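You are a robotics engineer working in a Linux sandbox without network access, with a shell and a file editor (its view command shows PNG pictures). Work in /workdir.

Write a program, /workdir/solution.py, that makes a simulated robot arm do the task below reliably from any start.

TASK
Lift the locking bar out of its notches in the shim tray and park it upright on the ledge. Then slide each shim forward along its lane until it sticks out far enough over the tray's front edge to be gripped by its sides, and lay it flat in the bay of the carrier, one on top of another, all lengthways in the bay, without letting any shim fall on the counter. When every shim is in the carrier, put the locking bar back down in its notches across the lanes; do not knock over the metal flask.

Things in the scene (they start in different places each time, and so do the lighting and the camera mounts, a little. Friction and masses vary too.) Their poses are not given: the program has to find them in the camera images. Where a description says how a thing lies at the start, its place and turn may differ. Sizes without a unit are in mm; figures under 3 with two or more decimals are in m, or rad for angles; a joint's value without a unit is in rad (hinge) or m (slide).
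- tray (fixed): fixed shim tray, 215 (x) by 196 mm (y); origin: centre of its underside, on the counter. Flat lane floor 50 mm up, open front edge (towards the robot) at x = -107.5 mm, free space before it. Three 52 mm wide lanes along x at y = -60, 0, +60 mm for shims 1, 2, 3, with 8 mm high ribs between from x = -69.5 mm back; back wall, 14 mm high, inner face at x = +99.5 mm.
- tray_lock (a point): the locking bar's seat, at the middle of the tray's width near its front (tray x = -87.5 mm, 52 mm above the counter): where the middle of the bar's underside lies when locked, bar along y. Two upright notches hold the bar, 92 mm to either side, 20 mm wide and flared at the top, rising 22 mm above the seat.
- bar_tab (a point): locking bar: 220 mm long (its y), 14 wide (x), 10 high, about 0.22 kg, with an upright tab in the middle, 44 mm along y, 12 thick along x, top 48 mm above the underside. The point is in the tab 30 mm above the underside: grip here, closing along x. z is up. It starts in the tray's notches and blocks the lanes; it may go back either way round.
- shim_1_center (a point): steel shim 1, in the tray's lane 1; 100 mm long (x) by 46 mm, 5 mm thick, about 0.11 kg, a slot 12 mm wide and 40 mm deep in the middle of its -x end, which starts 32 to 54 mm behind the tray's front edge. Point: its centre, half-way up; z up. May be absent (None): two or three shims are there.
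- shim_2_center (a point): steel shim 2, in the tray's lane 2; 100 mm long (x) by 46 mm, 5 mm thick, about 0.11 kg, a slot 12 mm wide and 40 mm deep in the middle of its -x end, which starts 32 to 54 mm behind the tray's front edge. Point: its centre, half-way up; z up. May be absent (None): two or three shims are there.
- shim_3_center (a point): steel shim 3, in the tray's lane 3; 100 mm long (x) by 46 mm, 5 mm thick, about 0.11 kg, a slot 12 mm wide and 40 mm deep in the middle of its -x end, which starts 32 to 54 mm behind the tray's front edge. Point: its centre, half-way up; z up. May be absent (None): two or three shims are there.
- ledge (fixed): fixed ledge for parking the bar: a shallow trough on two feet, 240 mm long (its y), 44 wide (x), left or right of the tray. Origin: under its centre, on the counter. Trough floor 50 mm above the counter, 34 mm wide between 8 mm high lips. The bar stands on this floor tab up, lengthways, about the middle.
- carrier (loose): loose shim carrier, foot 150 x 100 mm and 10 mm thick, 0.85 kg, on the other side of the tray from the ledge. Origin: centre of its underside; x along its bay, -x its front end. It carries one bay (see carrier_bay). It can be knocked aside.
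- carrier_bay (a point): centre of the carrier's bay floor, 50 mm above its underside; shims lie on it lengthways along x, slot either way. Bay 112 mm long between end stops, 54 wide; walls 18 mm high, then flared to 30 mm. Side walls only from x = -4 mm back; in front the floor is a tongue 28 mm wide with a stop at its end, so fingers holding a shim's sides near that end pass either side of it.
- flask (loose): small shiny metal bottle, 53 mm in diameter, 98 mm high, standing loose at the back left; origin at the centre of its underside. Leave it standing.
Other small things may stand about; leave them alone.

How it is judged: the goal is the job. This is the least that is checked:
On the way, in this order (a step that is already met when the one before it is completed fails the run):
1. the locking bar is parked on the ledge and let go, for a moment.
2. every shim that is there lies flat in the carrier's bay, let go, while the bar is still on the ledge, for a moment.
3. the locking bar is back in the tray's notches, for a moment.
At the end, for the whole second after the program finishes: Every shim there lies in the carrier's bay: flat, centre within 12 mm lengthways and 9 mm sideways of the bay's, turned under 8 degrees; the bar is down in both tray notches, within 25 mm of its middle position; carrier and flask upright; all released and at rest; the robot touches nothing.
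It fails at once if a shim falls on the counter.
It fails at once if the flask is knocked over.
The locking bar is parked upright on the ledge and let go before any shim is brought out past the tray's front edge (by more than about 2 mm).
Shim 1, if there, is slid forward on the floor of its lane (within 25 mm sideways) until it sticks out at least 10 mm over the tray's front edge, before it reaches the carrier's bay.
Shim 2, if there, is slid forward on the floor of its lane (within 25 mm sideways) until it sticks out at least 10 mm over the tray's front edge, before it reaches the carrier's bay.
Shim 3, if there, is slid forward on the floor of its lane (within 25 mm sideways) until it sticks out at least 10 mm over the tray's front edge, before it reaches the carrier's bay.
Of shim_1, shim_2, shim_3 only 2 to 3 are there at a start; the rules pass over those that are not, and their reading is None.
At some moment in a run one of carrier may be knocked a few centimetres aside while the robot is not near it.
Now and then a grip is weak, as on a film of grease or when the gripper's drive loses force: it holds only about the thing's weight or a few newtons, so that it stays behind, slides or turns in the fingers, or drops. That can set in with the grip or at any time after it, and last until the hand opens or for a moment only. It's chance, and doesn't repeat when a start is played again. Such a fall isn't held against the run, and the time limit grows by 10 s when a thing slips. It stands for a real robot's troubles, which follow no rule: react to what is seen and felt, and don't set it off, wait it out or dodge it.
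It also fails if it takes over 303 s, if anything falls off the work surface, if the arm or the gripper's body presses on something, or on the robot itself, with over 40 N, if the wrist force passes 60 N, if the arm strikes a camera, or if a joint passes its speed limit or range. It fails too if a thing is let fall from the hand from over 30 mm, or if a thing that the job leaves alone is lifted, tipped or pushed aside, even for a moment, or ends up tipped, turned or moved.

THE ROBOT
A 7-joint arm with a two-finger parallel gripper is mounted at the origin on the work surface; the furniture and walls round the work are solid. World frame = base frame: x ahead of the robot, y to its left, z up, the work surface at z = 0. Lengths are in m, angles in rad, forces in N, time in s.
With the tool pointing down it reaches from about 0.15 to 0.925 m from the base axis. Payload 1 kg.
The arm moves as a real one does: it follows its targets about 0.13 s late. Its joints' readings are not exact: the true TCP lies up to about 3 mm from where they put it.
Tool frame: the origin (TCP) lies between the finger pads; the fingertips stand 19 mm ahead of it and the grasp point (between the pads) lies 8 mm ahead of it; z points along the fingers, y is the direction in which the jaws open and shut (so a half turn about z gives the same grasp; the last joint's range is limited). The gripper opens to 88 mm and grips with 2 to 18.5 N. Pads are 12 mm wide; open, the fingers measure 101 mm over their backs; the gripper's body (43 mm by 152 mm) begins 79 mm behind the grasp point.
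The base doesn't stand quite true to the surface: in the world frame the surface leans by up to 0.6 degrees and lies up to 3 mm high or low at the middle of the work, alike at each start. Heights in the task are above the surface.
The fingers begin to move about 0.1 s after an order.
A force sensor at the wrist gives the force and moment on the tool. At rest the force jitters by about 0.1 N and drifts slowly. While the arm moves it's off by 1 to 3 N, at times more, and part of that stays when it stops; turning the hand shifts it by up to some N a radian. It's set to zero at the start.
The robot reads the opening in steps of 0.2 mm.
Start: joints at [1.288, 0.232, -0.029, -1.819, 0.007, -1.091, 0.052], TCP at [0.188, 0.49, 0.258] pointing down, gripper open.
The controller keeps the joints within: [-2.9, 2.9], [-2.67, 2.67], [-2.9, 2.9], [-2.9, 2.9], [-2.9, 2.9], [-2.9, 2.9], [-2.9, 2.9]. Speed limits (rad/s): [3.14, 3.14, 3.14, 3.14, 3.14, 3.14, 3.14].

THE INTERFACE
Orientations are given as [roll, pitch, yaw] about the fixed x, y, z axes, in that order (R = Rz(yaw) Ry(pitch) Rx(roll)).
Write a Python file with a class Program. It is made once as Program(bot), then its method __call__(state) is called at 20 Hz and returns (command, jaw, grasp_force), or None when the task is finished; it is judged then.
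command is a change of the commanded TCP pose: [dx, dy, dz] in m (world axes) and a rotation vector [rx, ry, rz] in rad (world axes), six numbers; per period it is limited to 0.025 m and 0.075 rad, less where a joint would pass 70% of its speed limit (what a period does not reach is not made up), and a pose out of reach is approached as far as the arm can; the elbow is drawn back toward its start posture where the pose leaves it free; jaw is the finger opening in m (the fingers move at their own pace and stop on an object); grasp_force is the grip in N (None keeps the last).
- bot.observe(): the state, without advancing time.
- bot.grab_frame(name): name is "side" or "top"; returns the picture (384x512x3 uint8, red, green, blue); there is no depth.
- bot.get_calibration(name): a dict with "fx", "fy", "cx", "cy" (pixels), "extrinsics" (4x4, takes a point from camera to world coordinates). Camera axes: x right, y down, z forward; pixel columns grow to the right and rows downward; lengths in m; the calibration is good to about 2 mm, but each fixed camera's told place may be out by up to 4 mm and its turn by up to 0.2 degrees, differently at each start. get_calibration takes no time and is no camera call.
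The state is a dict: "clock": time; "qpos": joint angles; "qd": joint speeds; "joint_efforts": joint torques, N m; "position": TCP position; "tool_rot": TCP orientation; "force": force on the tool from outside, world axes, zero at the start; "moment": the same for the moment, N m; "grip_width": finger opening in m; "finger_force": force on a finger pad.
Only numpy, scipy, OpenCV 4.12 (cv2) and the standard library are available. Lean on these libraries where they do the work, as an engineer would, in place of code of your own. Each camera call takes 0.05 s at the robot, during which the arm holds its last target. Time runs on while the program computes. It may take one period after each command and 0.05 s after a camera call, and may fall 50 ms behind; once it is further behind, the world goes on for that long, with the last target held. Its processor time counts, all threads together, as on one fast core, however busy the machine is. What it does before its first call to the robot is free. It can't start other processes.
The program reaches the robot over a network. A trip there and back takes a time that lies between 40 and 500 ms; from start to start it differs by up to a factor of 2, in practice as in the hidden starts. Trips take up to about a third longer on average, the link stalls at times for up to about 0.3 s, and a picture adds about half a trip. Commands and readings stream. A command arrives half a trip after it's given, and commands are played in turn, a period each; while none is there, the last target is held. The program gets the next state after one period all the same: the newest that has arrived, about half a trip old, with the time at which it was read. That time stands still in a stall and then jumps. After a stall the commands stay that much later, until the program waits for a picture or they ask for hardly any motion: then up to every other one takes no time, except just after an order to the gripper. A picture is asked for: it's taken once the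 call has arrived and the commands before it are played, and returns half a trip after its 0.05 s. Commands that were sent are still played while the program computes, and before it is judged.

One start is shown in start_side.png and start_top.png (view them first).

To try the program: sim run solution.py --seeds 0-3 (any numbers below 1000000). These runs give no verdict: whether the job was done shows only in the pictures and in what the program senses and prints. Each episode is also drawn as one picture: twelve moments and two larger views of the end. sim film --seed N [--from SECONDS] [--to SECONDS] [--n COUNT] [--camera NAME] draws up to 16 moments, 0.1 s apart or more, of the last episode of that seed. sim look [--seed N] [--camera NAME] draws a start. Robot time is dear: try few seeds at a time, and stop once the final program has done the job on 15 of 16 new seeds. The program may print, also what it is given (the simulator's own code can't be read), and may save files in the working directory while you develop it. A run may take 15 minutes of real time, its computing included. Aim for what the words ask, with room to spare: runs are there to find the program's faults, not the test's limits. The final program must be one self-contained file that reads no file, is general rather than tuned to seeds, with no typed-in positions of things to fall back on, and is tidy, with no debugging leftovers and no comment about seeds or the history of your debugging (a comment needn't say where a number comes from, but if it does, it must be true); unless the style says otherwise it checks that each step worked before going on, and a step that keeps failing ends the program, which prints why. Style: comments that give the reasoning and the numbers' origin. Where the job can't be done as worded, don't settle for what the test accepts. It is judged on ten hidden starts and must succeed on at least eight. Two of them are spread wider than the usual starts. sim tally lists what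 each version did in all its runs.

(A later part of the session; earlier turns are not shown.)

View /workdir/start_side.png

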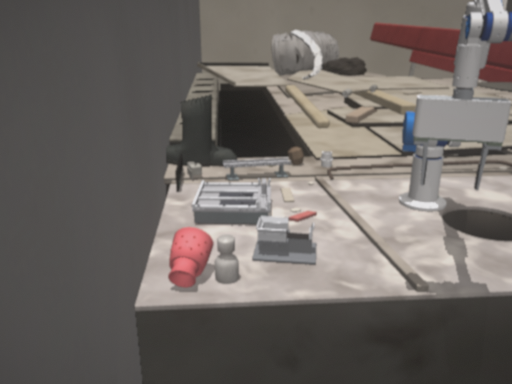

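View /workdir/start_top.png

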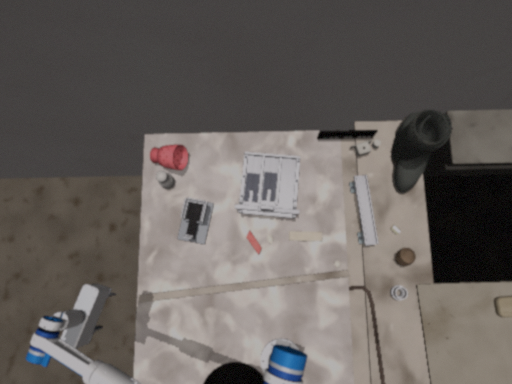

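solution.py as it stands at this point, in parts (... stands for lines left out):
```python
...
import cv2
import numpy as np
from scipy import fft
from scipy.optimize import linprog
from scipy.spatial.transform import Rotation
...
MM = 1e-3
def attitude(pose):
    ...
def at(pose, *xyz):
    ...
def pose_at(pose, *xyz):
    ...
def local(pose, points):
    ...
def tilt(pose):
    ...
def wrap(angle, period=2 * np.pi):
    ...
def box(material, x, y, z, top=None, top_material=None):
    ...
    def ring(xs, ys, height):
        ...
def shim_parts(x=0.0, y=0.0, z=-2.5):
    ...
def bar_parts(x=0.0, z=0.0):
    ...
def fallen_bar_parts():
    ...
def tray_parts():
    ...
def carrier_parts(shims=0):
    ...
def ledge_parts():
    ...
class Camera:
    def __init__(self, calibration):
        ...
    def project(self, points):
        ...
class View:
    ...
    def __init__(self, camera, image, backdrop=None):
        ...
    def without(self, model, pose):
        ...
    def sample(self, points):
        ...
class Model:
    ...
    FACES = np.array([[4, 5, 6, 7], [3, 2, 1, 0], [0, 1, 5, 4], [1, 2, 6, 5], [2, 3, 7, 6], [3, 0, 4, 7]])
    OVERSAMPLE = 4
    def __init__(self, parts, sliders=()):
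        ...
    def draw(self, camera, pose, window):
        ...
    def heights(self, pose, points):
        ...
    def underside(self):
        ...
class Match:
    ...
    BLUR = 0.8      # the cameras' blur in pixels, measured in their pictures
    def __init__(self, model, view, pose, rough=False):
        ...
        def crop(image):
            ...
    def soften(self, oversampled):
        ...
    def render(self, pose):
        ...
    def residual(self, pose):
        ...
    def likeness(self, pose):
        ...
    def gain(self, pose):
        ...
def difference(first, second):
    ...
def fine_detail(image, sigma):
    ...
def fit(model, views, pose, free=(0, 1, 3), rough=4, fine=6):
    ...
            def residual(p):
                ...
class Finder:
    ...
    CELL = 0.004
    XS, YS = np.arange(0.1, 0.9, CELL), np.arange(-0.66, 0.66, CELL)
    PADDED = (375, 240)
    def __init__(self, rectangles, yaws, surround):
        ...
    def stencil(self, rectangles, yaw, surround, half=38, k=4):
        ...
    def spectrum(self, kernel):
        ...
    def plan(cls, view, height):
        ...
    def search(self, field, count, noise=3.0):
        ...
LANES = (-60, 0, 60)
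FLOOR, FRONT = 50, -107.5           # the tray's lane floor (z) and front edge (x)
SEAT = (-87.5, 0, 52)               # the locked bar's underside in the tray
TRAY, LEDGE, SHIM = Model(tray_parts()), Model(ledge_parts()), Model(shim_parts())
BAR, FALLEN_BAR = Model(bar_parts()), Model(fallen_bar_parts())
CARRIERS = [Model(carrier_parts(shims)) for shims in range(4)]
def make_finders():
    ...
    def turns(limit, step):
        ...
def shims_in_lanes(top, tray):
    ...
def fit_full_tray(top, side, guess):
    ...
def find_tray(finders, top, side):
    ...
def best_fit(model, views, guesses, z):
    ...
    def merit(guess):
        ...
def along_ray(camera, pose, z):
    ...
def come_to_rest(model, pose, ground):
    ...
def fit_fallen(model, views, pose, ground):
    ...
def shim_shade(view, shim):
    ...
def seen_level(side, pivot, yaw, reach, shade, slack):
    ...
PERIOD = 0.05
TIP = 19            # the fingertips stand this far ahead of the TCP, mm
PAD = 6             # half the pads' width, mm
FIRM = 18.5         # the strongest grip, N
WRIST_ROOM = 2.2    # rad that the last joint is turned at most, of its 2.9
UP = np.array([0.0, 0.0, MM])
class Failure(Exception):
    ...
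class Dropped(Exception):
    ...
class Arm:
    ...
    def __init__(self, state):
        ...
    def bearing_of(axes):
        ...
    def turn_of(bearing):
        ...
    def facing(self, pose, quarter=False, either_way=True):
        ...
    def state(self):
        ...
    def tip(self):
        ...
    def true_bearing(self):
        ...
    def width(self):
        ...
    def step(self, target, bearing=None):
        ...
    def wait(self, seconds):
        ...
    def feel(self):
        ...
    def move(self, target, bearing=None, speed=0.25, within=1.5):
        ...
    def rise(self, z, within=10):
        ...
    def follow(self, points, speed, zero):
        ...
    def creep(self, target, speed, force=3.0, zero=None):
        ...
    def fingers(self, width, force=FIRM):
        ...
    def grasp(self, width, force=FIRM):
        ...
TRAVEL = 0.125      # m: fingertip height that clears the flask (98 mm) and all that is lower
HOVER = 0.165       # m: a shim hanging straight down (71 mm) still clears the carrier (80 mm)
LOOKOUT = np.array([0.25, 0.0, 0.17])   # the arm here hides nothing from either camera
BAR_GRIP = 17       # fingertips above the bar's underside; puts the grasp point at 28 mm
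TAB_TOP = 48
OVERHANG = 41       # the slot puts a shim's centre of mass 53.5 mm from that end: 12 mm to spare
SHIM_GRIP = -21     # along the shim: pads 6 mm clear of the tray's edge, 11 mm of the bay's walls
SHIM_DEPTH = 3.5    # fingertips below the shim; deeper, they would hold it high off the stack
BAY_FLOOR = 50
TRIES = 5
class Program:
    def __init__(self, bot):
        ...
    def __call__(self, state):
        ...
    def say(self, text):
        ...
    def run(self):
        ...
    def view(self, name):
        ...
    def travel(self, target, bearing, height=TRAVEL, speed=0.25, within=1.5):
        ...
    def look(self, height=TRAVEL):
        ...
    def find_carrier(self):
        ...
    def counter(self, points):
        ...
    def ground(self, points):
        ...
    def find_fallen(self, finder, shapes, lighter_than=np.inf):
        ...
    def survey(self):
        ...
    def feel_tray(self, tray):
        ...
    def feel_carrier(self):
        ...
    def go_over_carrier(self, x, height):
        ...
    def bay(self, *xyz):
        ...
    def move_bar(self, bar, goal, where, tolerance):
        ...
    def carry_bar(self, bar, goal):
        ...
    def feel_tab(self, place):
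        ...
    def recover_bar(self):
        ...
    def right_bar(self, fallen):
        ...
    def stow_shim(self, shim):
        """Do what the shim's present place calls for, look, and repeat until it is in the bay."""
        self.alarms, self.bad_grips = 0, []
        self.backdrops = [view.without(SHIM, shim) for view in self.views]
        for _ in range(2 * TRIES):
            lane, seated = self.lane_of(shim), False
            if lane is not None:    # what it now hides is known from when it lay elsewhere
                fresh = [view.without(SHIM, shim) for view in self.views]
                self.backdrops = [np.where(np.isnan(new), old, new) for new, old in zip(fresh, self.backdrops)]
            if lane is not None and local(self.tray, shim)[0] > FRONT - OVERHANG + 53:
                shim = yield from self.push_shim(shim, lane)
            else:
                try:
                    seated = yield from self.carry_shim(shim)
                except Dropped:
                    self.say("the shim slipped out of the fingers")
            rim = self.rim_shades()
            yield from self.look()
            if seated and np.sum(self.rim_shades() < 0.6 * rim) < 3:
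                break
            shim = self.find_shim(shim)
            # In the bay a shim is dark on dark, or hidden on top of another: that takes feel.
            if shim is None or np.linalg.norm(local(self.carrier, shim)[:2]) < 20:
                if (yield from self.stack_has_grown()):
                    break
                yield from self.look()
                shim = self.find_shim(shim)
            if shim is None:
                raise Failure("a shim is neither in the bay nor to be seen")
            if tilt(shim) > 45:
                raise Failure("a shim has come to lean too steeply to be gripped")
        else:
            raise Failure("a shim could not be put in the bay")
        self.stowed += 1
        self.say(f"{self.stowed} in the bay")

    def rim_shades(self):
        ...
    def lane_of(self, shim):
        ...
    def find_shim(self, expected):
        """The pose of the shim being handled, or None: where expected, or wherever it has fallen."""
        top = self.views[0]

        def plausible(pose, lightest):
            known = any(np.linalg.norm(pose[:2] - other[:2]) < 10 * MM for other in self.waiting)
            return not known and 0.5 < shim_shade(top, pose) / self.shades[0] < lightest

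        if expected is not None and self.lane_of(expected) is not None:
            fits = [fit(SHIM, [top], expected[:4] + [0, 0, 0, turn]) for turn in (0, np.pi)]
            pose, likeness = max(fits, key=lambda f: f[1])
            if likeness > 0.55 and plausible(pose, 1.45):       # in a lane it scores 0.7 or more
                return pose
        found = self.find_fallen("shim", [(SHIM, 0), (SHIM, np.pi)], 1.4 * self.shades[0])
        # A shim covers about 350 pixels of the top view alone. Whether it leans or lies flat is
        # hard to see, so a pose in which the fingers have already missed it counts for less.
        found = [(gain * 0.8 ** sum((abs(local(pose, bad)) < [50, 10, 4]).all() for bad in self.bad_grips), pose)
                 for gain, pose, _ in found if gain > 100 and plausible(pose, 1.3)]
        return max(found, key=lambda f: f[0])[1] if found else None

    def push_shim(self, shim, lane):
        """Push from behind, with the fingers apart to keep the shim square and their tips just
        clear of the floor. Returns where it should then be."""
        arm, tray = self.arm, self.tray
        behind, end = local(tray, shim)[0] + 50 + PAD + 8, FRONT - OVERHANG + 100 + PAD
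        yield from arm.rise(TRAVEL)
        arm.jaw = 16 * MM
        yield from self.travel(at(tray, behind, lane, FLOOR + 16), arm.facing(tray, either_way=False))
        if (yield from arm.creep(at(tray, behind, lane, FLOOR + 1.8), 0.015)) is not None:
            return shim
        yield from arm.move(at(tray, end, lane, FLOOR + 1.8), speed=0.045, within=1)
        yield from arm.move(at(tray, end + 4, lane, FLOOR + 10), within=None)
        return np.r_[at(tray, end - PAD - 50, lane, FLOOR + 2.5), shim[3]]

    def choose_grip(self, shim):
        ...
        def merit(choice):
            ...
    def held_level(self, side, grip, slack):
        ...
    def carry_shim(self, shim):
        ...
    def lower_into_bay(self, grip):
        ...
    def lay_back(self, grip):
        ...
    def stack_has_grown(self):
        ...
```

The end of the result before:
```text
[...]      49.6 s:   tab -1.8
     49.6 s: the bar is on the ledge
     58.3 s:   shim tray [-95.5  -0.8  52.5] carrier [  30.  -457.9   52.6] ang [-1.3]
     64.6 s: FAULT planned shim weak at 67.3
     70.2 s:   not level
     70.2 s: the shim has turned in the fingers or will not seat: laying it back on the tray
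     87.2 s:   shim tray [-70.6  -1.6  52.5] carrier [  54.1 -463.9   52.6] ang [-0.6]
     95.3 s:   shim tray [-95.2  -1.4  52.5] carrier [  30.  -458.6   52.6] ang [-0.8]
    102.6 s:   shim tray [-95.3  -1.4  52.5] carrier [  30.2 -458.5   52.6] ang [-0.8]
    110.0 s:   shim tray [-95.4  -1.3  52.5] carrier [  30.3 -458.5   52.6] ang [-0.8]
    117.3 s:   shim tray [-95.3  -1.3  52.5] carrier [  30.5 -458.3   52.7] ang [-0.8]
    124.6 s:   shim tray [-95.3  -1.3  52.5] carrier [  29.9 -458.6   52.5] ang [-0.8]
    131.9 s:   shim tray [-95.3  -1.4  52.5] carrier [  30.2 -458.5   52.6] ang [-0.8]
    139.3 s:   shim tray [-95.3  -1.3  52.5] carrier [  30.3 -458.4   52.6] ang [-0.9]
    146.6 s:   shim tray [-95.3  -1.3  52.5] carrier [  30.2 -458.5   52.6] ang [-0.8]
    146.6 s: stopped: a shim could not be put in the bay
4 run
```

```bash
cd /workdir; python3 - <<'E'
def rep(a,b,n=None):
    global s
    assert a in s,a
    s=s.replace(a,b)
s=open('src/c_job.py').read()
rep('''            lane, seated = self.lane_of(shim), False
''','''            lane, pushed, seated = self.lane_of(shim), None, False
''')
rep("shim = yield from self.push_shim(shim, lane)","pushed = yield from self.push_shim(shim, lane)")
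rep('''            shim = self.find_shim(shim)
            # In the bay''','''            shim = self.find_shim(shim if pushed is None else pushed)
            if pushed is not None and shim is not None and np.linalg.norm(shim[:2] - pushed[:2]) < 8 * MM:
                # The push worked, and tells where the shim is lengthways better than the camera can.
                shim[:3] = at(shim, local(shim, pushed)[0], 0, 0)
            # In the bay''')
rep("Returns where it should then be.","Returns where it should then be, or None if they could not get behind it.")
rep('''0.015)) is not None:
            return shim''','''0.015)) is not None:
            return None''')
rep('''            fits = [fit(SHIM, [top], expected[:4] + [0, 0, 0, turn]) for turn in (0, np.pi)]
''','''            starts = [np.r_[at(self.tray, *local(self.tray, expected) + [back, 0, 0]), expected[3] + turn]
                      for back in (0, 15, 30, 45) for turn in (0, np.pi)]
            fits = [fit(SHIM, [top], start) for start in starts]
''')
rep('''being handled, or None: where expected, or wherever it has fallen.''','''being handled, or None: in its lane, or wherever it has fallen.''')
open('src/c_job.py','w').write(s)
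E
cat src/*.py > solution.py; sed -n '/^# ---.* job/,$p' solution.py; awk 'length>115' solution.py; wc -l solution.py
```

```text
# ------------------------------------------------------------------------------------ job

TRAVEL = 0.125      # m: fingertip height that clears the flask (98 mm) and all that is lower
HOVER = 0.165       # m: a shim hanging straight down (71 mm) still clears the carrier (80 mm)
LOOKOUT = np.array([0.25, 0.0, 0.17])   # the arm here hides nothing from either camera
BAR_GRIP = 17       # fingertips above the bar's underside; puts the grasp point at 28 mm
TAB_TOP = 48
OVERHANG = 41       # the slot puts a shim's centre of mass 53.5 mm from that end: 12 mm to spare
SHIM_GRIP = -21     # along the shim: pads 6 mm clear of the tray's edge, 11 mm of the bay's walls
SHIM_DEPTH = 3.5    # fingertips below the shim; deeper, they would hold it high off the stack
BAY_FLOOR = 50
TRIES = 5


class Program:
    def __init__(self, bot):
        self.finders = make_finders()
        self.bot, self.arm = bot, None
        self.cameras = {name: Camera(bot.get_calibration(name)) for name in ("top", "side")}
        self.tray = self.ledge = self.carrier = None    # poses, in the arm's own readings
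        self.bay_error = np.zeros(3)    # where the carrier is felt less where it is seen
        self.bad_grips = []         # points at which a fallen shim could not be gripped
        self.alarms = 0             # times the present shim has looked crooked in the fingers
        self.waiting = []           # poses of the shims not yet begun
        self.stowed = 0             # shims in the bay
        self.shades = None          # a lit shim's brightness in the top and the side view
        self.views = None           # the latest top and side view with the arm out of the way
        self.backdrops = []         # how they look without the thing being handled
        self.job = self.run()

    def __call__(self, state):
        if self.arm is None:
            self.arm = Arm(state)
        arm = self.arm
        arm.states.append(state)
        try:
            if arm.held_width is not None and arm.width < arm.held_width - 4:
                arm.held_width = None
                command = self.job.throw(Dropped())
            else:
                command = next(self.job)
        except StopIteration:
            return None
        return command, arm.jaw, arm.grip

    def say(self, text):
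        print(f"{self.arm.state['clock']:5.1f} s: {text}")

    def run(self):
        try:
            bar = yield from self.survey()
            bar = yield from self.move_bar(bar, pose_at(self.ledge, 0, 0, 50), "on the ledge", 6)
            while self.waiting:
                yield from self.stow_shim(self.waiting.pop(0))
            yield from self.move_bar(bar, pose_at(self.tray, *SEAT), "in its notches", 2.5)
            self.say("done")
        except Failure as reason:
            self.say(f"stopped: {reason}")
        self.arm.held_width = None
        yield from self.arm.rise(TRAVEL + 0.02, within=2)

    # ---- looking

    def view(self, name):
        return View(self.cameras[name], self.bot.grab_frame(name))

    def travel(self, target, bearing, height=TRAVEL, speed=0.25, within=1.5):
        """Up, across and, if the target is lower, down to it."""
        yield from self.arm.rise(height)
        above = np.r_[target[:2], max(target[2], height)]
        if above[2] > target[2] + MM:
            yield from self.arm.move(above, bearing, speed, within=4)
        yield from self.arm.move(target, bearing, speed, within=within)

    def look(self, height=TRAVEL):
        """Withdraw, take both pictures and find the carrier anew."""
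        yield from self.travel(LOOKOUT, np.zeros(3), height, within=5)
        self.views = [self.view("top"), self.view("side")]
        self.find_carrier()

    def find_carrier(self):
        guesses = self.finders["carrier"].search(Finder.plan(self.views[0], 0.053).mean(2), 2)
        if self.carrier is not None:
            guesses.append((guesses[0][0], *self.carrier[[0, 1, 3]]))
        carrier, likeness = best_fit(CARRIERS[self.stowed], self.views, guesses, self.tray[2])
        if likeness < 0.45:     # the carrier scores about 0.75, other things up to 0.4
            raise Failure("the carrier cannot be seen")
        if self.carrier is not None and np.linalg.norm(carrier[:2] - self.carrier[:2]) > 8 * MM:
            self.say("the carrier has been moved")
            for pose in (self.carrier, carrier):
                self.backdrops = [View(view.camera, backdrop).without(CARRIERS[0], pose)
                                  for view, backdrop in zip(self.views, self.backdrops)]
        self.carrier = carrier

    def counter(self, points):
        return np.full(len(points), self.tray[2])

    def ground(self, points):
        """Height of whatever a thing could lie on."""
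        things = [(TRAY, self.tray), (LEDGE, self.ledge), (CARRIERS[self.stowed], self.carrier)]
        things += [(SHIM, shim) for shim in self.waiting]
        return np.max([self.counter(points)] + [model.heights(pose, points) for model, pose in things], 0)

    def find_fallen(self, finder, shapes, lighter_than=np.inf):
        """Search what has come into the top view for a fallen thing, in any of its `shapes`
        (model, turn), lying on the counter or propped low or high on what stands there.
        Returns (gain, pose, model) for every such way, best first."""
        views = [View(view.camera, view.image, np.where(np.isnan(backdrop), view.image, backdrop))
                 for view, backdrop in zip(self.views, self.backdrops)]
        top = views[0].camera
        now, before = (Finder.plan(View(top, image), 0.03) for image in (views[0].image, views[0].backdrop))
        clear_of_arm = np.hypot(*np.meshgrid(Finder.XS, Finder.YS)) > LOOKOUT[0] + 0.06
        change = difference(now, before) * clear_of_arm * (now.mean(2) < lighter_than)
        found = []
        for _, x, y, yaw in self.finders[finder].search(change, 3, noise=0.2):
            for model, turn in shapes:
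                for ground, z in ((self.counter, 0), (self.ground, 20), (self.ground, 65)):
                    guess = along_ray(top, np.array([x, y, 0.03, yaw + turn]), z * MM)
                    found.append((*fit_fallen(model, views, guess, ground), model))
        return sorted(found, key=lambda f: -f[0])

    # ---- the scene at the start

    def survey(self):
        """Find everything, in the arm's own readings. Returns the bar's pose."""
        # The arm's shadow may lie across the tray. Keeping each pixel's brightest value over
        # pictures with the arm in different places takes it out.
        top, side = self.view("top"), self.view("side")
        for aside in (0.0, -0.25):
            yield from self.travel(LOOKOUT + [0.2 * aside, aside, 0], np.array([2 * aside, 0, 0]), within=5)
            self.views = [self.view("top"), self.view("side")]
            top.image, side.image = (np.maximum(a.image, b.image) for a, b in zip((top, side), self.views))
            likeness, by_top, by_side, shims = find_tray(self.finders["tray"], top, side)
            if likeness > 0.79:     # in even light the tray scores about 0.85; a lane off, 0.65
                break
        if likeness < 0.55:
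            raise Failure("the tray and its shims cannot be seen")
        self.tray = tray = yield from self.feel_tray(np.r_[(by_top[0] + by_side[0]) / 2, by_top[1], 0, by_top[3]])
        top.camera.eye += tray[:3] - by_top[:3]
        side.camera.eye += tray[:3] - by_side[:3]

        # The middle shim goes first, which frees the lane with most room for laying a shim back.
        self.waiting = [pose_at(tray, shims[lane], lane, FLOOR + 2.5) for lane in sorted(shims, key=abs)]
        self.shades = [max(shim_shade(view, shim) for shim in self.waiting) for view in (top, side)]
        self.find_carrier()

        # The ledge is bluer than the counter, and stands on the side away from the carrier.
        plan = Finder.plan(top, 0.053)
        carrier_side = np.sign(local(tray, self.carrier)[1])
        guesses = [g for g in self.finders["ledge"].search(plan[..., 2] - plan[..., 0], 6, noise=1.5)
                   if local(tray, np.array([g[1], g[2], 0]))[1] * carrier_side < -120][:3]
        self.ledge, likeness = best_fit(LEDGE, [top, side], guesses, tray[2]) if guesses else (None, 0)
        if likeness < 0.4:
            raise Failure("the ledge cannot be seen")
        self.ledge[2] = tray[2]     # the counter's lean is less than the error of its seen height
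        self.say(f"found the tray with {len(shims)} shims, the carrier and the ledge")
        yield from self.feel_carrier()
        return pose_at(tray, SEAT[0], by_top[6] / MM, SEAT[2])

    def feel_tray(self, tray):
        """Correct the tray's seen pose, which may be 10 mm out, by touching its floor, its back
        wall and a rib, all in the bare part behind the shims."""
        arm = self.arm
        arm.jaw = 0.0
        yield from self.travel(at(tray, 73, 0, FLOOR + 9), arm.facing(tray, either_way=False))
        floor = yield from arm.creep(at(tray, 73, 0, FLOOR - 12), 0.008)
        if floor is None:
            raise Failure("the tray's floor is not where it was seen")
        tray[2] = floor[2] - FLOOR * MM
        yield from arm.move(at(tray, 80, 0, FLOOR + 4))
        wall = yield from arm.creep(at(tray, 108, 0, FLOOR + 4), 0.012)
        if wall is None:
            raise Failure("the tray's back wall is not where it was seen")
        tray = pose_at(tray, local(tray, wall)[0] + PAD - 99.5, 0, 0)
        yield from arm.move(at(tray, 75, 0, FLOOR + 20), within=5)
        for _ in range(3):
            # The arm gives way sideways, so pinching the 8 mm rib draws the hand onto its middle.
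            yield from arm.fingers(44)
            yield from arm.move(at(tray, 75, 30, FLOOR + 20), within=3)
            yield from arm.creep(at(tray, 75, 30, FLOOR + 3), 0.025)
            yield from arm.fingers(0, 12)
            yield from arm.wait(0.15)
            pinched, rib = abs(arm.width - 8) < 1, arm.tip
            yield from arm.fingers(40)
            if pinched:
                return pose_at(tray, 0, local(tray, rib)[1] - 30, 0)
        raise Failure("the tray's rib is not where it was seen")

    def feel_carrier(self):
        """Camera and arm agree at the tray, but at the carrier they can differ by 5 mm, and a shim
        has 4 mm of play. Close the fingers slowly about the 28 mm tongue until one touches it,
        too lightly to shift the carrier."""
        arm = self.arm
        for _ in range(3):
            arm.jaw = 50 * MM
            yield from self.go_over_carrier(-32, TRAVEL)
            yield from arm.move(self.bay(-32, 0, 90), within=3)
            if (yield from arm.creep(self.bay(-32, 0, 36), 0.035)) is None:
                yield from arm.wait(0.3)
                zero, across = arm.state["moment"], attitude(self.carrier)[:, 1]
                while arm.state["finger_force"] < 0.4 and arm.jaw > 24 * MM:
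                    arm.jaw -= 0.5 * MM
                    yield np.zeros(6)
                # A sideways push on the fingertips shows most clearly in the moment at the wrist.
                pushed = np.sign(np.cross(-UP, across) @ (arm.state["moment"] - zero))
                error = local(self.carrier, arm.tip)[1] + pushed * (arm.width - 28) / 2
                touched = arm.state["finger_force"] >= 0.4
                yield from arm.fingers(50)
                if touched:
                    self.bay_error = across * error * MM
                    return
            yield from self.look()
        raise Failure("the carrier is not where it was seen")

    def go_over_carrier(self, x, height):
        """Bring the hand over the carrier at this x. It may have been knocked since the last look,
        and from under the hand only the side camera sees it. Returns that camera's view."""
        for looked_again in (False, True):
            over = np.r_[self.bay(x, 0, 0)[:2], height]
            yield from self.travel(over, self.arm.facing(self.carrier, either_way=False), height)
            side = self.view("side")
            seen, likeness = fit(CARRIERS[self.stowed], [side], self.carrier)
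            if looked_again or likeness > 0.5 and np.linalg.norm(seen[:2] - self.carrier[:2]) < 6 * MM:
                return side
            yield from self.look(height)
            self.backdrops = [view.image for view in self.views]

    def bay(self, *xyz):
        """A point of the carrier, as the arm must aim at it."""
        return at(self.carrier, *xyz) + self.bay_error

    # ---- the bar

    def move_bar(self, bar, goal, where, tolerance):
        """Stand the bar at `goal`, its height right to `tolerance` mm. Returns its pose there."""
        arm = self.arm
        self.backdrops = [view.without(BAR, bar) for view in self.views]
        for _ in range(TRIES):
            try:
                yield from self.carry_bar(bar, goal)
            except Dropped:
                self.say("the bar slipped out of the fingers")
            # Let go over its goal or its old place, the bar is most likely standing just there.
            near = [p for p in (goal, bar) if np.linalg.norm(arm.tip[:2] - p[:2]) < 12 * MM]
            height = (yield from self.feel_tab(near[0])) if near else None
            if height is not None and near[0] is goal and abs(height) < tolerance:
                self.say(f"the bar is {where}")
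                return pose_at(goal, 0, 0, height)
            if height is not None:
                bar = pose_at(near[0], 0, 0, height)
            else:
                bar = yield from self.recover_bar()
        raise Failure(f"the bar could not be put {where}")

    def carry_bar(self, bar, goal):
        """One try, which ends with the bar let go: at its goal, or where it was if the grip failed."""
        arm = self.arm
        yield from arm.rise(TRAVEL)
        arm.jaw = 32 * MM
        yield from self.travel(at(bar, 0, 0, TAB_TOP + 12), arm.facing(bar, quarter=True))
        blocked = yield from arm.creep(at(bar, 0, 0, BAR_GRIP), 0.035)
        empty = yield from arm.feel()
        if blocked is not None or not (yield from arm.grasp(12)):
            self.say("the fingers missed the bar's tab")
            return (yield from arm.fingers(32))
        yield from arm.move(arm.target + 12 * UP, speed=0.03)
        if (empty - (yield from arm.feel()))[2] < 1.1:      # half the bar's weight
            self.say("the bar stayed behind")
            yield from arm.creep(arm.target - 12 * UP, 0.015, 4)
            return (yield from arm.fingers(32))
        # Low and slow, so that a bar that does fall has a fair chance of staying upright.
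        yield from self.travel(at(goal, 0, 0, 72), arm.facing(goal, quarter=True), goal[2] + 0.072, speed=0.15)
        # It may have slid down in the fingers, so the whole way down is felt. The final 5 N take
        # its weight and level it, if it has tilted.
        loaded = yield from arm.feel()
        yield from arm.creep(at(goal, 0, 0, BAR_GRIP + 7), 0.03, 4, loaded)
        yield from arm.creep(at(goal, 0, 0, BAR_GRIP - 12), 0.008, 5, loaded)
        yield from arm.fingers(32)

    def feel_tab(self, place):
        """Touch the tab's top: how far (mm) above `place` the bar stands, or None if no tab is there."""
        arm = self.arm
        yield from arm.rise(at(place, 0, 0, TAB_TOP + 26)[2], within=3)
        yield from arm.fingers(0)
        yield from arm.move(at(place, 0, 0, TAB_TOP + 26))
        zero = yield from arm.feel()
        top = yield from arm.creep(at(place, 0, 0, TAB_TOP + 5), 0.02, zero=zero)
        if top is None:
            top = yield from arm.creep(at(place, 0, 0, TAB_TOP - 9), 0.008, zero=zero)
        yield from arm.move(at(place, 0, 0, TAB_TOP + 26), within=10)
        return None if top is None else local(place, top)[2] - TAB_TOP

    def recover_bar(self):
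        """Find the bar wherever it has fallen, and stand it up if need be. Returns its pose."""
        for _ in range(3):
            yield from self.look()
            gain, pose, model = self.find_fallen("bar", [(BAR, 0), (FALLEN_BAR, 0), (FALLEN_BAR, np.pi)])[0]
            if gain < 100:      # it covers about 300 pixels of the top view alone
                raise Failure("the bar cannot be seen")
            if tilt(pose) > 25:
                raise Failure("the bar has come to lean too steeply to be gripped")
            if model is BAR:
                self.say("found the bar standing")
                return pose
            self.say("found the bar on its side")
            yield from self.right_bar(pose)
        raise Failure("the bar could not be stood up")

    def right_bar(self, fallen):
        """Pinch the tab's two edges lightly near its top and raise it: the bar swings in the fingers
        to hang nearly upright, and falls onto its base when set down within 26 degrees of that."""
        arm = self.arm
        yield from arm.rise(TRAVEL)
        arm.jaw = 66 * MM
        yield from self.travel(at(fallen, 39, 0, 30), arm.facing(fallen))
        zero = yield from arm.feel()
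        if (yield from arm.creep(at(fallen, 39, 0, -4), 0.012, zero=zero)) is not None:
            yield from arm.move(arm.target + UP)
        yield from arm.fingers(0, 2.5)
        angles = np.radians(np.arange(10, 91, 10))
        start = local(fallen, arm.target)
        arc = [at(fallen, 39 * np.cos(a), 0, start[2] + 42 * np.sin(a)) for a in angles]
        yield from arm.follow(arc, 0.03, zero)
        yield from arm.wait(0.5)
        yield from arm.creep(arm.target - 20 * UP, 0.008, 1.5)
        yield from arm.fingers(66, 2.5)
        arm.grip = FIRM

    # ---- the shims

    def stow_shim(self, shim):
        """Do what the shim's present place calls for, look, and repeat until it is in the bay."""
        self.alarms, self.bad_grips = 0, []
        self.backdrops = [view.without(SHIM, shim) for view in self.views]
        for _ in range(2 * TRIES):
            lane, pushed, seated = self.lane_of(shim), None, False
            if lane is not None:    # what it now hides is known from when it lay elsewhere
                fresh = [view.without(SHIM, shim) for view in self.views]
                self.backdrops = [np.where(np.isnan(new), old, new) for new, old in zip(fresh, self.backdrops)]
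            if lane is not None and local(self.tray, shim)[0] > FRONT - OVERHANG + 53:
                pushed = yield from self.push_shim(shim, lane)
            else:
                try:
                    seated = yield from self.carry_shim(shim)
                except Dropped:
                    self.say("the shim slipped out of the fingers")
            rim = self.rim_shades()
            yield from self.look()
            if seated and np.sum(self.rim_shades() < 0.6 * rim) < 3:
                break
            shim = self.find_shim(shim if pushed is None else pushed)
            if pushed is not None and shim is not None and np.linalg.norm(shim[:2] - pushed[:2]) < 8 * MM:
                # The push worked, and tells where the shim is lengthways better than the camera can.
                shim[:3] = at(shim, local(shim, pushed)[0], 0, 0)
            # In the bay a shim is dark on dark, or hidden on top of another: that takes feel.
            if shim is None or np.linalg.norm(local(self.carrier, shim)[:2]) < 20:
                if (yield from self.stack_has_grown()):
                    break
                yield from self.look()
                shim = self.find_shim(shim)
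            if shim is None:
                raise Failure("a shim is neither in the bay nor to be seen")
            if tilt(shim) > 45:
                raise Failure("a shim has come to lean too steeply to be gripped")
        else:
            raise Failure("a shim could not be put in the bay")
        self.stowed += 1
        self.say(f"{self.stowed} in the bay")

    def rim_shades(self):
        """Brightness along the tops of the bay's pale walls; a shim caught on one darkens it."""
        rim = [(x, 35 * s) for x in range(4, 60, 8) for s in (-1, 1)]
        rim += [(64 * s, y) for y in (-8, -4, 0, 4, 8) for s in (-1, 1)]
        return self.views[0].sample(np.array([[at(self.carrier, x, y, 80) for x, y in rim]])).mean(2)

    def lane_of(self, shim):
        """The y of the lane in which the shim lies flat, or None."""
        x, y, z = local(self.tray, shim)
        lane = min(LANES, key=lambda centre: abs(centre - y))
        square = abs(wrap(shim[3] - self.tray[3], np.pi)) < 0.15
        return lane if square and abs(y - lane) < 8 and abs(z - FLOOR - 2.5) < 3 and x < 34 else None

    def find_shim(self, expected):
        """The pose of the shim being handled, or None: in its lane, or wherever it has fallen."""
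        top = self.views[0]

        def plausible(pose, lightest):
            known = any(np.linalg.norm(pose[:2] - other[:2]) < 10 * MM for other in self.waiting)
            return not known and 0.5 < shim_shade(top, pose) / self.shades[0] < lightest

        if expected is not None and self.lane_of(expected) is not None:
            starts = [np.r_[at(self.tray, *local(self.tray, expected) + [back, 0, 0]), expected[3] + turn]
                      for back in (0, 15, 30, 45) for turn in (0, np.pi)]
            fits = [fit(SHIM, [top], start) for start in starts]
            pose, likeness = max(fits, key=lambda f: f[1])
            if likeness > 0.55 and plausible(pose, 1.45):       # in a lane it scores 0.7 or more
                return pose
        found = self.find_fallen("shim", [(SHIM, 0), (SHIM, np.pi)], 1.4 * self.shades[0])
        # A shim covers about 350 pixels of the top view alone. Whether it leans or lies flat is
        # hard to see, so a pose in which the fingers have already missed it counts for less.
        found = [(gain * 0.8 ** sum((abs(local(pose, bad)) < [50, 10, 4]).all() for bad in self.bad_grips), pose)
                 for gain, pose, _ in found if gain > 100 and plausible(pose, 1.3)]
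        return max(found, key=lambda f: f[0])[1] if found else None

    def push_shim(self, shim, lane):
        """Push from behind, with the fingers apart to keep the shim square and their tips just
        clear of the floor. Returns where it should then be, or None if they could not get behind it."""
        arm, tray = self.arm, self.tray
        behind, end = local(tray, shim)[0] + 50 + PAD + 8, FRONT - OVERHANG + 100 + PAD
        yield from arm.rise(TRAVEL)
        arm.jaw = 16 * MM
        yield from self.travel(at(tray, behind, lane, FLOOR + 16), arm.facing(tray, either_way=False))
        if (yield from arm.creep(at(tray, behind, lane, FLOOR + 1.8), 0.015)) is not None:
            return None
        yield from arm.move(at(tray, end, lane, FLOOR + 1.8), speed=0.045, within=1)
        yield from arm.move(at(tray, end + 4, lane, FLOOR + 10), within=None)
        return np.r_[at(tray, end - PAD - 50, lane, FLOOR + 2.5), shim[3]]

    def choose_grip(self, shim):
        """(the shim's pose turned so that the end to grip is at -x, the x to grip it at). The wrist
        must reach it; then come room for the fingers, not having missed there before, a grip
        near the middle, and little twist of the wrist."""
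        def merit(choice):
            pose, grip = choice
            beside = np.array([at(pose, grip + x, y * s, -2.5)
                               for x in (-PAD - 2, 0, PAD + 2) for y in (26, 32, 38) for s in (-1, 1)])
            room = (beside[:, 2] - self.ground(beside)).min() / MM
            tried = sum(np.linalg.norm(at(pose, grip, 0, 0) - bad) < 15 * MM for bad in self.bad_grips)
            twist = abs(wrap(pose[3] - np.arctan2(pose[1], pose[0])))
            return twist < WRIST_ROOM, min(room, -1) + grip / 20 - 10 * tried - twist / 20
        turned = np.r_[shim[:3], Rotation.from_matrix(attitude(shim) * [-1, -1, 1]).as_euler("ZYX")]
        return max([(pose, grip) for pose in (shim, turned) for grip in (SHIM_GRIP, -32, -43)], key=merit)

    def held_level(self, side, grip, slack):
        """Whether the held shim looks level. Glare could make it look wrong every time, so after
        two alarms about one shim this is left to feel."""
        pivot = self.arm.tip + (SHIM_DEPTH + 2.5) * UP
        if self.alarms >= 2 or seen_level(side, pivot, self.arm.bearing[0], 50 - grip, self.shades[1], slack):
            return True
        self.alarms += 1
        return False

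    def carry_shim(self, shim):
        """One try, which ends with the shim let go. True if it was felt to seat in the bay, having
        been gripped flat in a lane: one picked up elsewhere may be held askew."""
        arm, in_lane = self.arm, self.lane_of(shim) is not None
        shim, grip = (shim, SHIM_GRIP) if in_lane else self.choose_grip(shim)
        if in_lane:
            shim = np.r_[shim[:3], self.tray[3] + wrap(shim[3] - self.tray[3], np.pi)]
        yield from arm.rise(TRAVEL)
        arm.jaw = 64 * MM
        above = at(shim, grip, 0, max(90 - shim[2] / MM, 25))
        yield from self.travel(above, arm.facing(shim, either_way=False))
        zero = yield from arm.feel()
        touched = yield from arm.creep(at(shim, grip, 0, 6), 0.035, zero=zero)
        if touched is None:
            touched = yield from arm.creep(at(shim, grip, 0, -2.5 - SHIM_DEPTH), 0.012, zero=zero)
        if touched is not None:
            yield from arm.move(arm.target + 0.7 * UP)
        # The fingertips may touch what the shim lies on, but not something well above it.
        blocked = touched is not None and local(shim, touched)[2] > 6
        empty, start = (yield from arm.feel()), arm.target
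        if blocked or not (yield from arm.grasp(46)):
            self.say("the fingers missed the shim")
            self.bad_grips.append(at(shim, grip, 0, 0))
            yield from arm.fingers(64)
            return False
        yield from arm.move(start + 28 * UP, speed=0.04)
        weight = (empty - (yield from arm.feel()))[2]       # about 1.1 N
        if weight < 0.5 or in_lane and not self.held_level(self.view("side"), grip, 8):
            self.say("the shim did not come up level: putting it down for a new grip")
            yield from arm.creep(start, 0.02, 5)
            yield from arm.fingers(64)
            return False
        side = yield from self.go_over_carrier(grip, HOVER)
        if self.held_level(side, grip, 20) and (yield from self.lower_into_bay(grip)):
            yield from arm.fingers(62)
            return in_lane
        self.say("the shim has turned in the fingers or will not seat: laying it back on the tray")
        yield from self.lay_back(grip)
        return False

    def lower_into_bay(self, grip):
        """Feel the way down; true if the shim comes to lie on the stack. One that droops a little
        touches early and is pressed level; one that touches more than 40 mm up hangs too steeply."""
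        arm, level = self.arm, BAY_FLOOR + 5 * self.stowed
        loaded = yield from arm.feel()
        early = yield from arm.creep(self.bay(grip, 0, level + 8), 0.04, 2, loaded)
        if early is not None and local(self.carrier, early)[2] > level + 40:
            return False
        seat = yield from arm.creep(self.bay(grip, 0, level - 12), 0.009, 5, loaded)
        # The fingertips may land on the shim below, and the carrier's height is good to 3 mm.
        return seat is not None and local(self.carrier, seat)[2] < level + 6

    def lay_back(self, grip):
        """Lay a hanging shim flat in the emptied middle lane: set its low end down, then bring the
        hand down in an arc about that end, to finish in front of the ribs. The shim may have
        swung past the vertical, where it would jam or turn over, so the hand first leans back by
        30 degrees; and the arc is a fifth longer than the shim needs, to keep its end dragging."""
        arm, tray = self.arm, self.tray
        length, end = 50 - grip, SEAT[0]
        start, upright = end + 1.2 * length, arm.facing(tray, either_way=False)
        yield from self.travel(np.r_[at(tray, start, 0, 0)[:2], HOVER], upright, HOVER, within=4)
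        yield from arm.move(arm.target, arm.facing(np.r_[tray, np.radians(-30)], either_way=False))
        zero = yield from arm.feel()
        yield from arm.creep(at(tray, start, 0, FLOOR + 16), 0.025, 1.8, zero)
        height = max(local(tray, arm.target)[2] - FLOOR, 16) + 6        # of the pivot between the pads
        radius = max(length, height)
        angles = np.linspace(np.arcsin(height / radius), np.arcsin(20 / radius), 12)
        run = np.cos(angles) - np.cos(angles[0])
        yield from arm.follow([at(tray, start + (end - start) * r / run[-1], 0, FLOOR + radius * np.sin(a) - 6)
                               for a, r in zip(angles, run)], 0.03, zero)
        yield from arm.move(arm.target, upright, within=3)
        yield from arm.creep(at(tray, end, 0, FLOOR - 3), 0.01)
        yield from arm.fingers(62)

    def stack_has_grown(self):
        """Measure the stack by touch, against the carrier's 10 mm foot."""
        arm, heights = self.arm, []
        for x, y, z in ((-45, 36, 10), (15, 0, BAY_FLOOR + 5 * self.stowed + 5)):
            yield from arm.rise(TRAVEL)
            arm.jaw = 0.0
            yield from self.travel(self.bay(x, y, 90), arm.facing(self.carrier, either_way=False))
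            touched = yield from arm.creep(self.bay(x, y, z + 8), 0.035)
            if touched is None:
                touched = yield from arm.creep(self.bay(x, y, z - 12), 0.008)
            if touched is None:
                return False
            heights.append(touched[2] / MM - z)
        return abs(heights[1] - heights[0]) < 2.5
1179 solution.py
```

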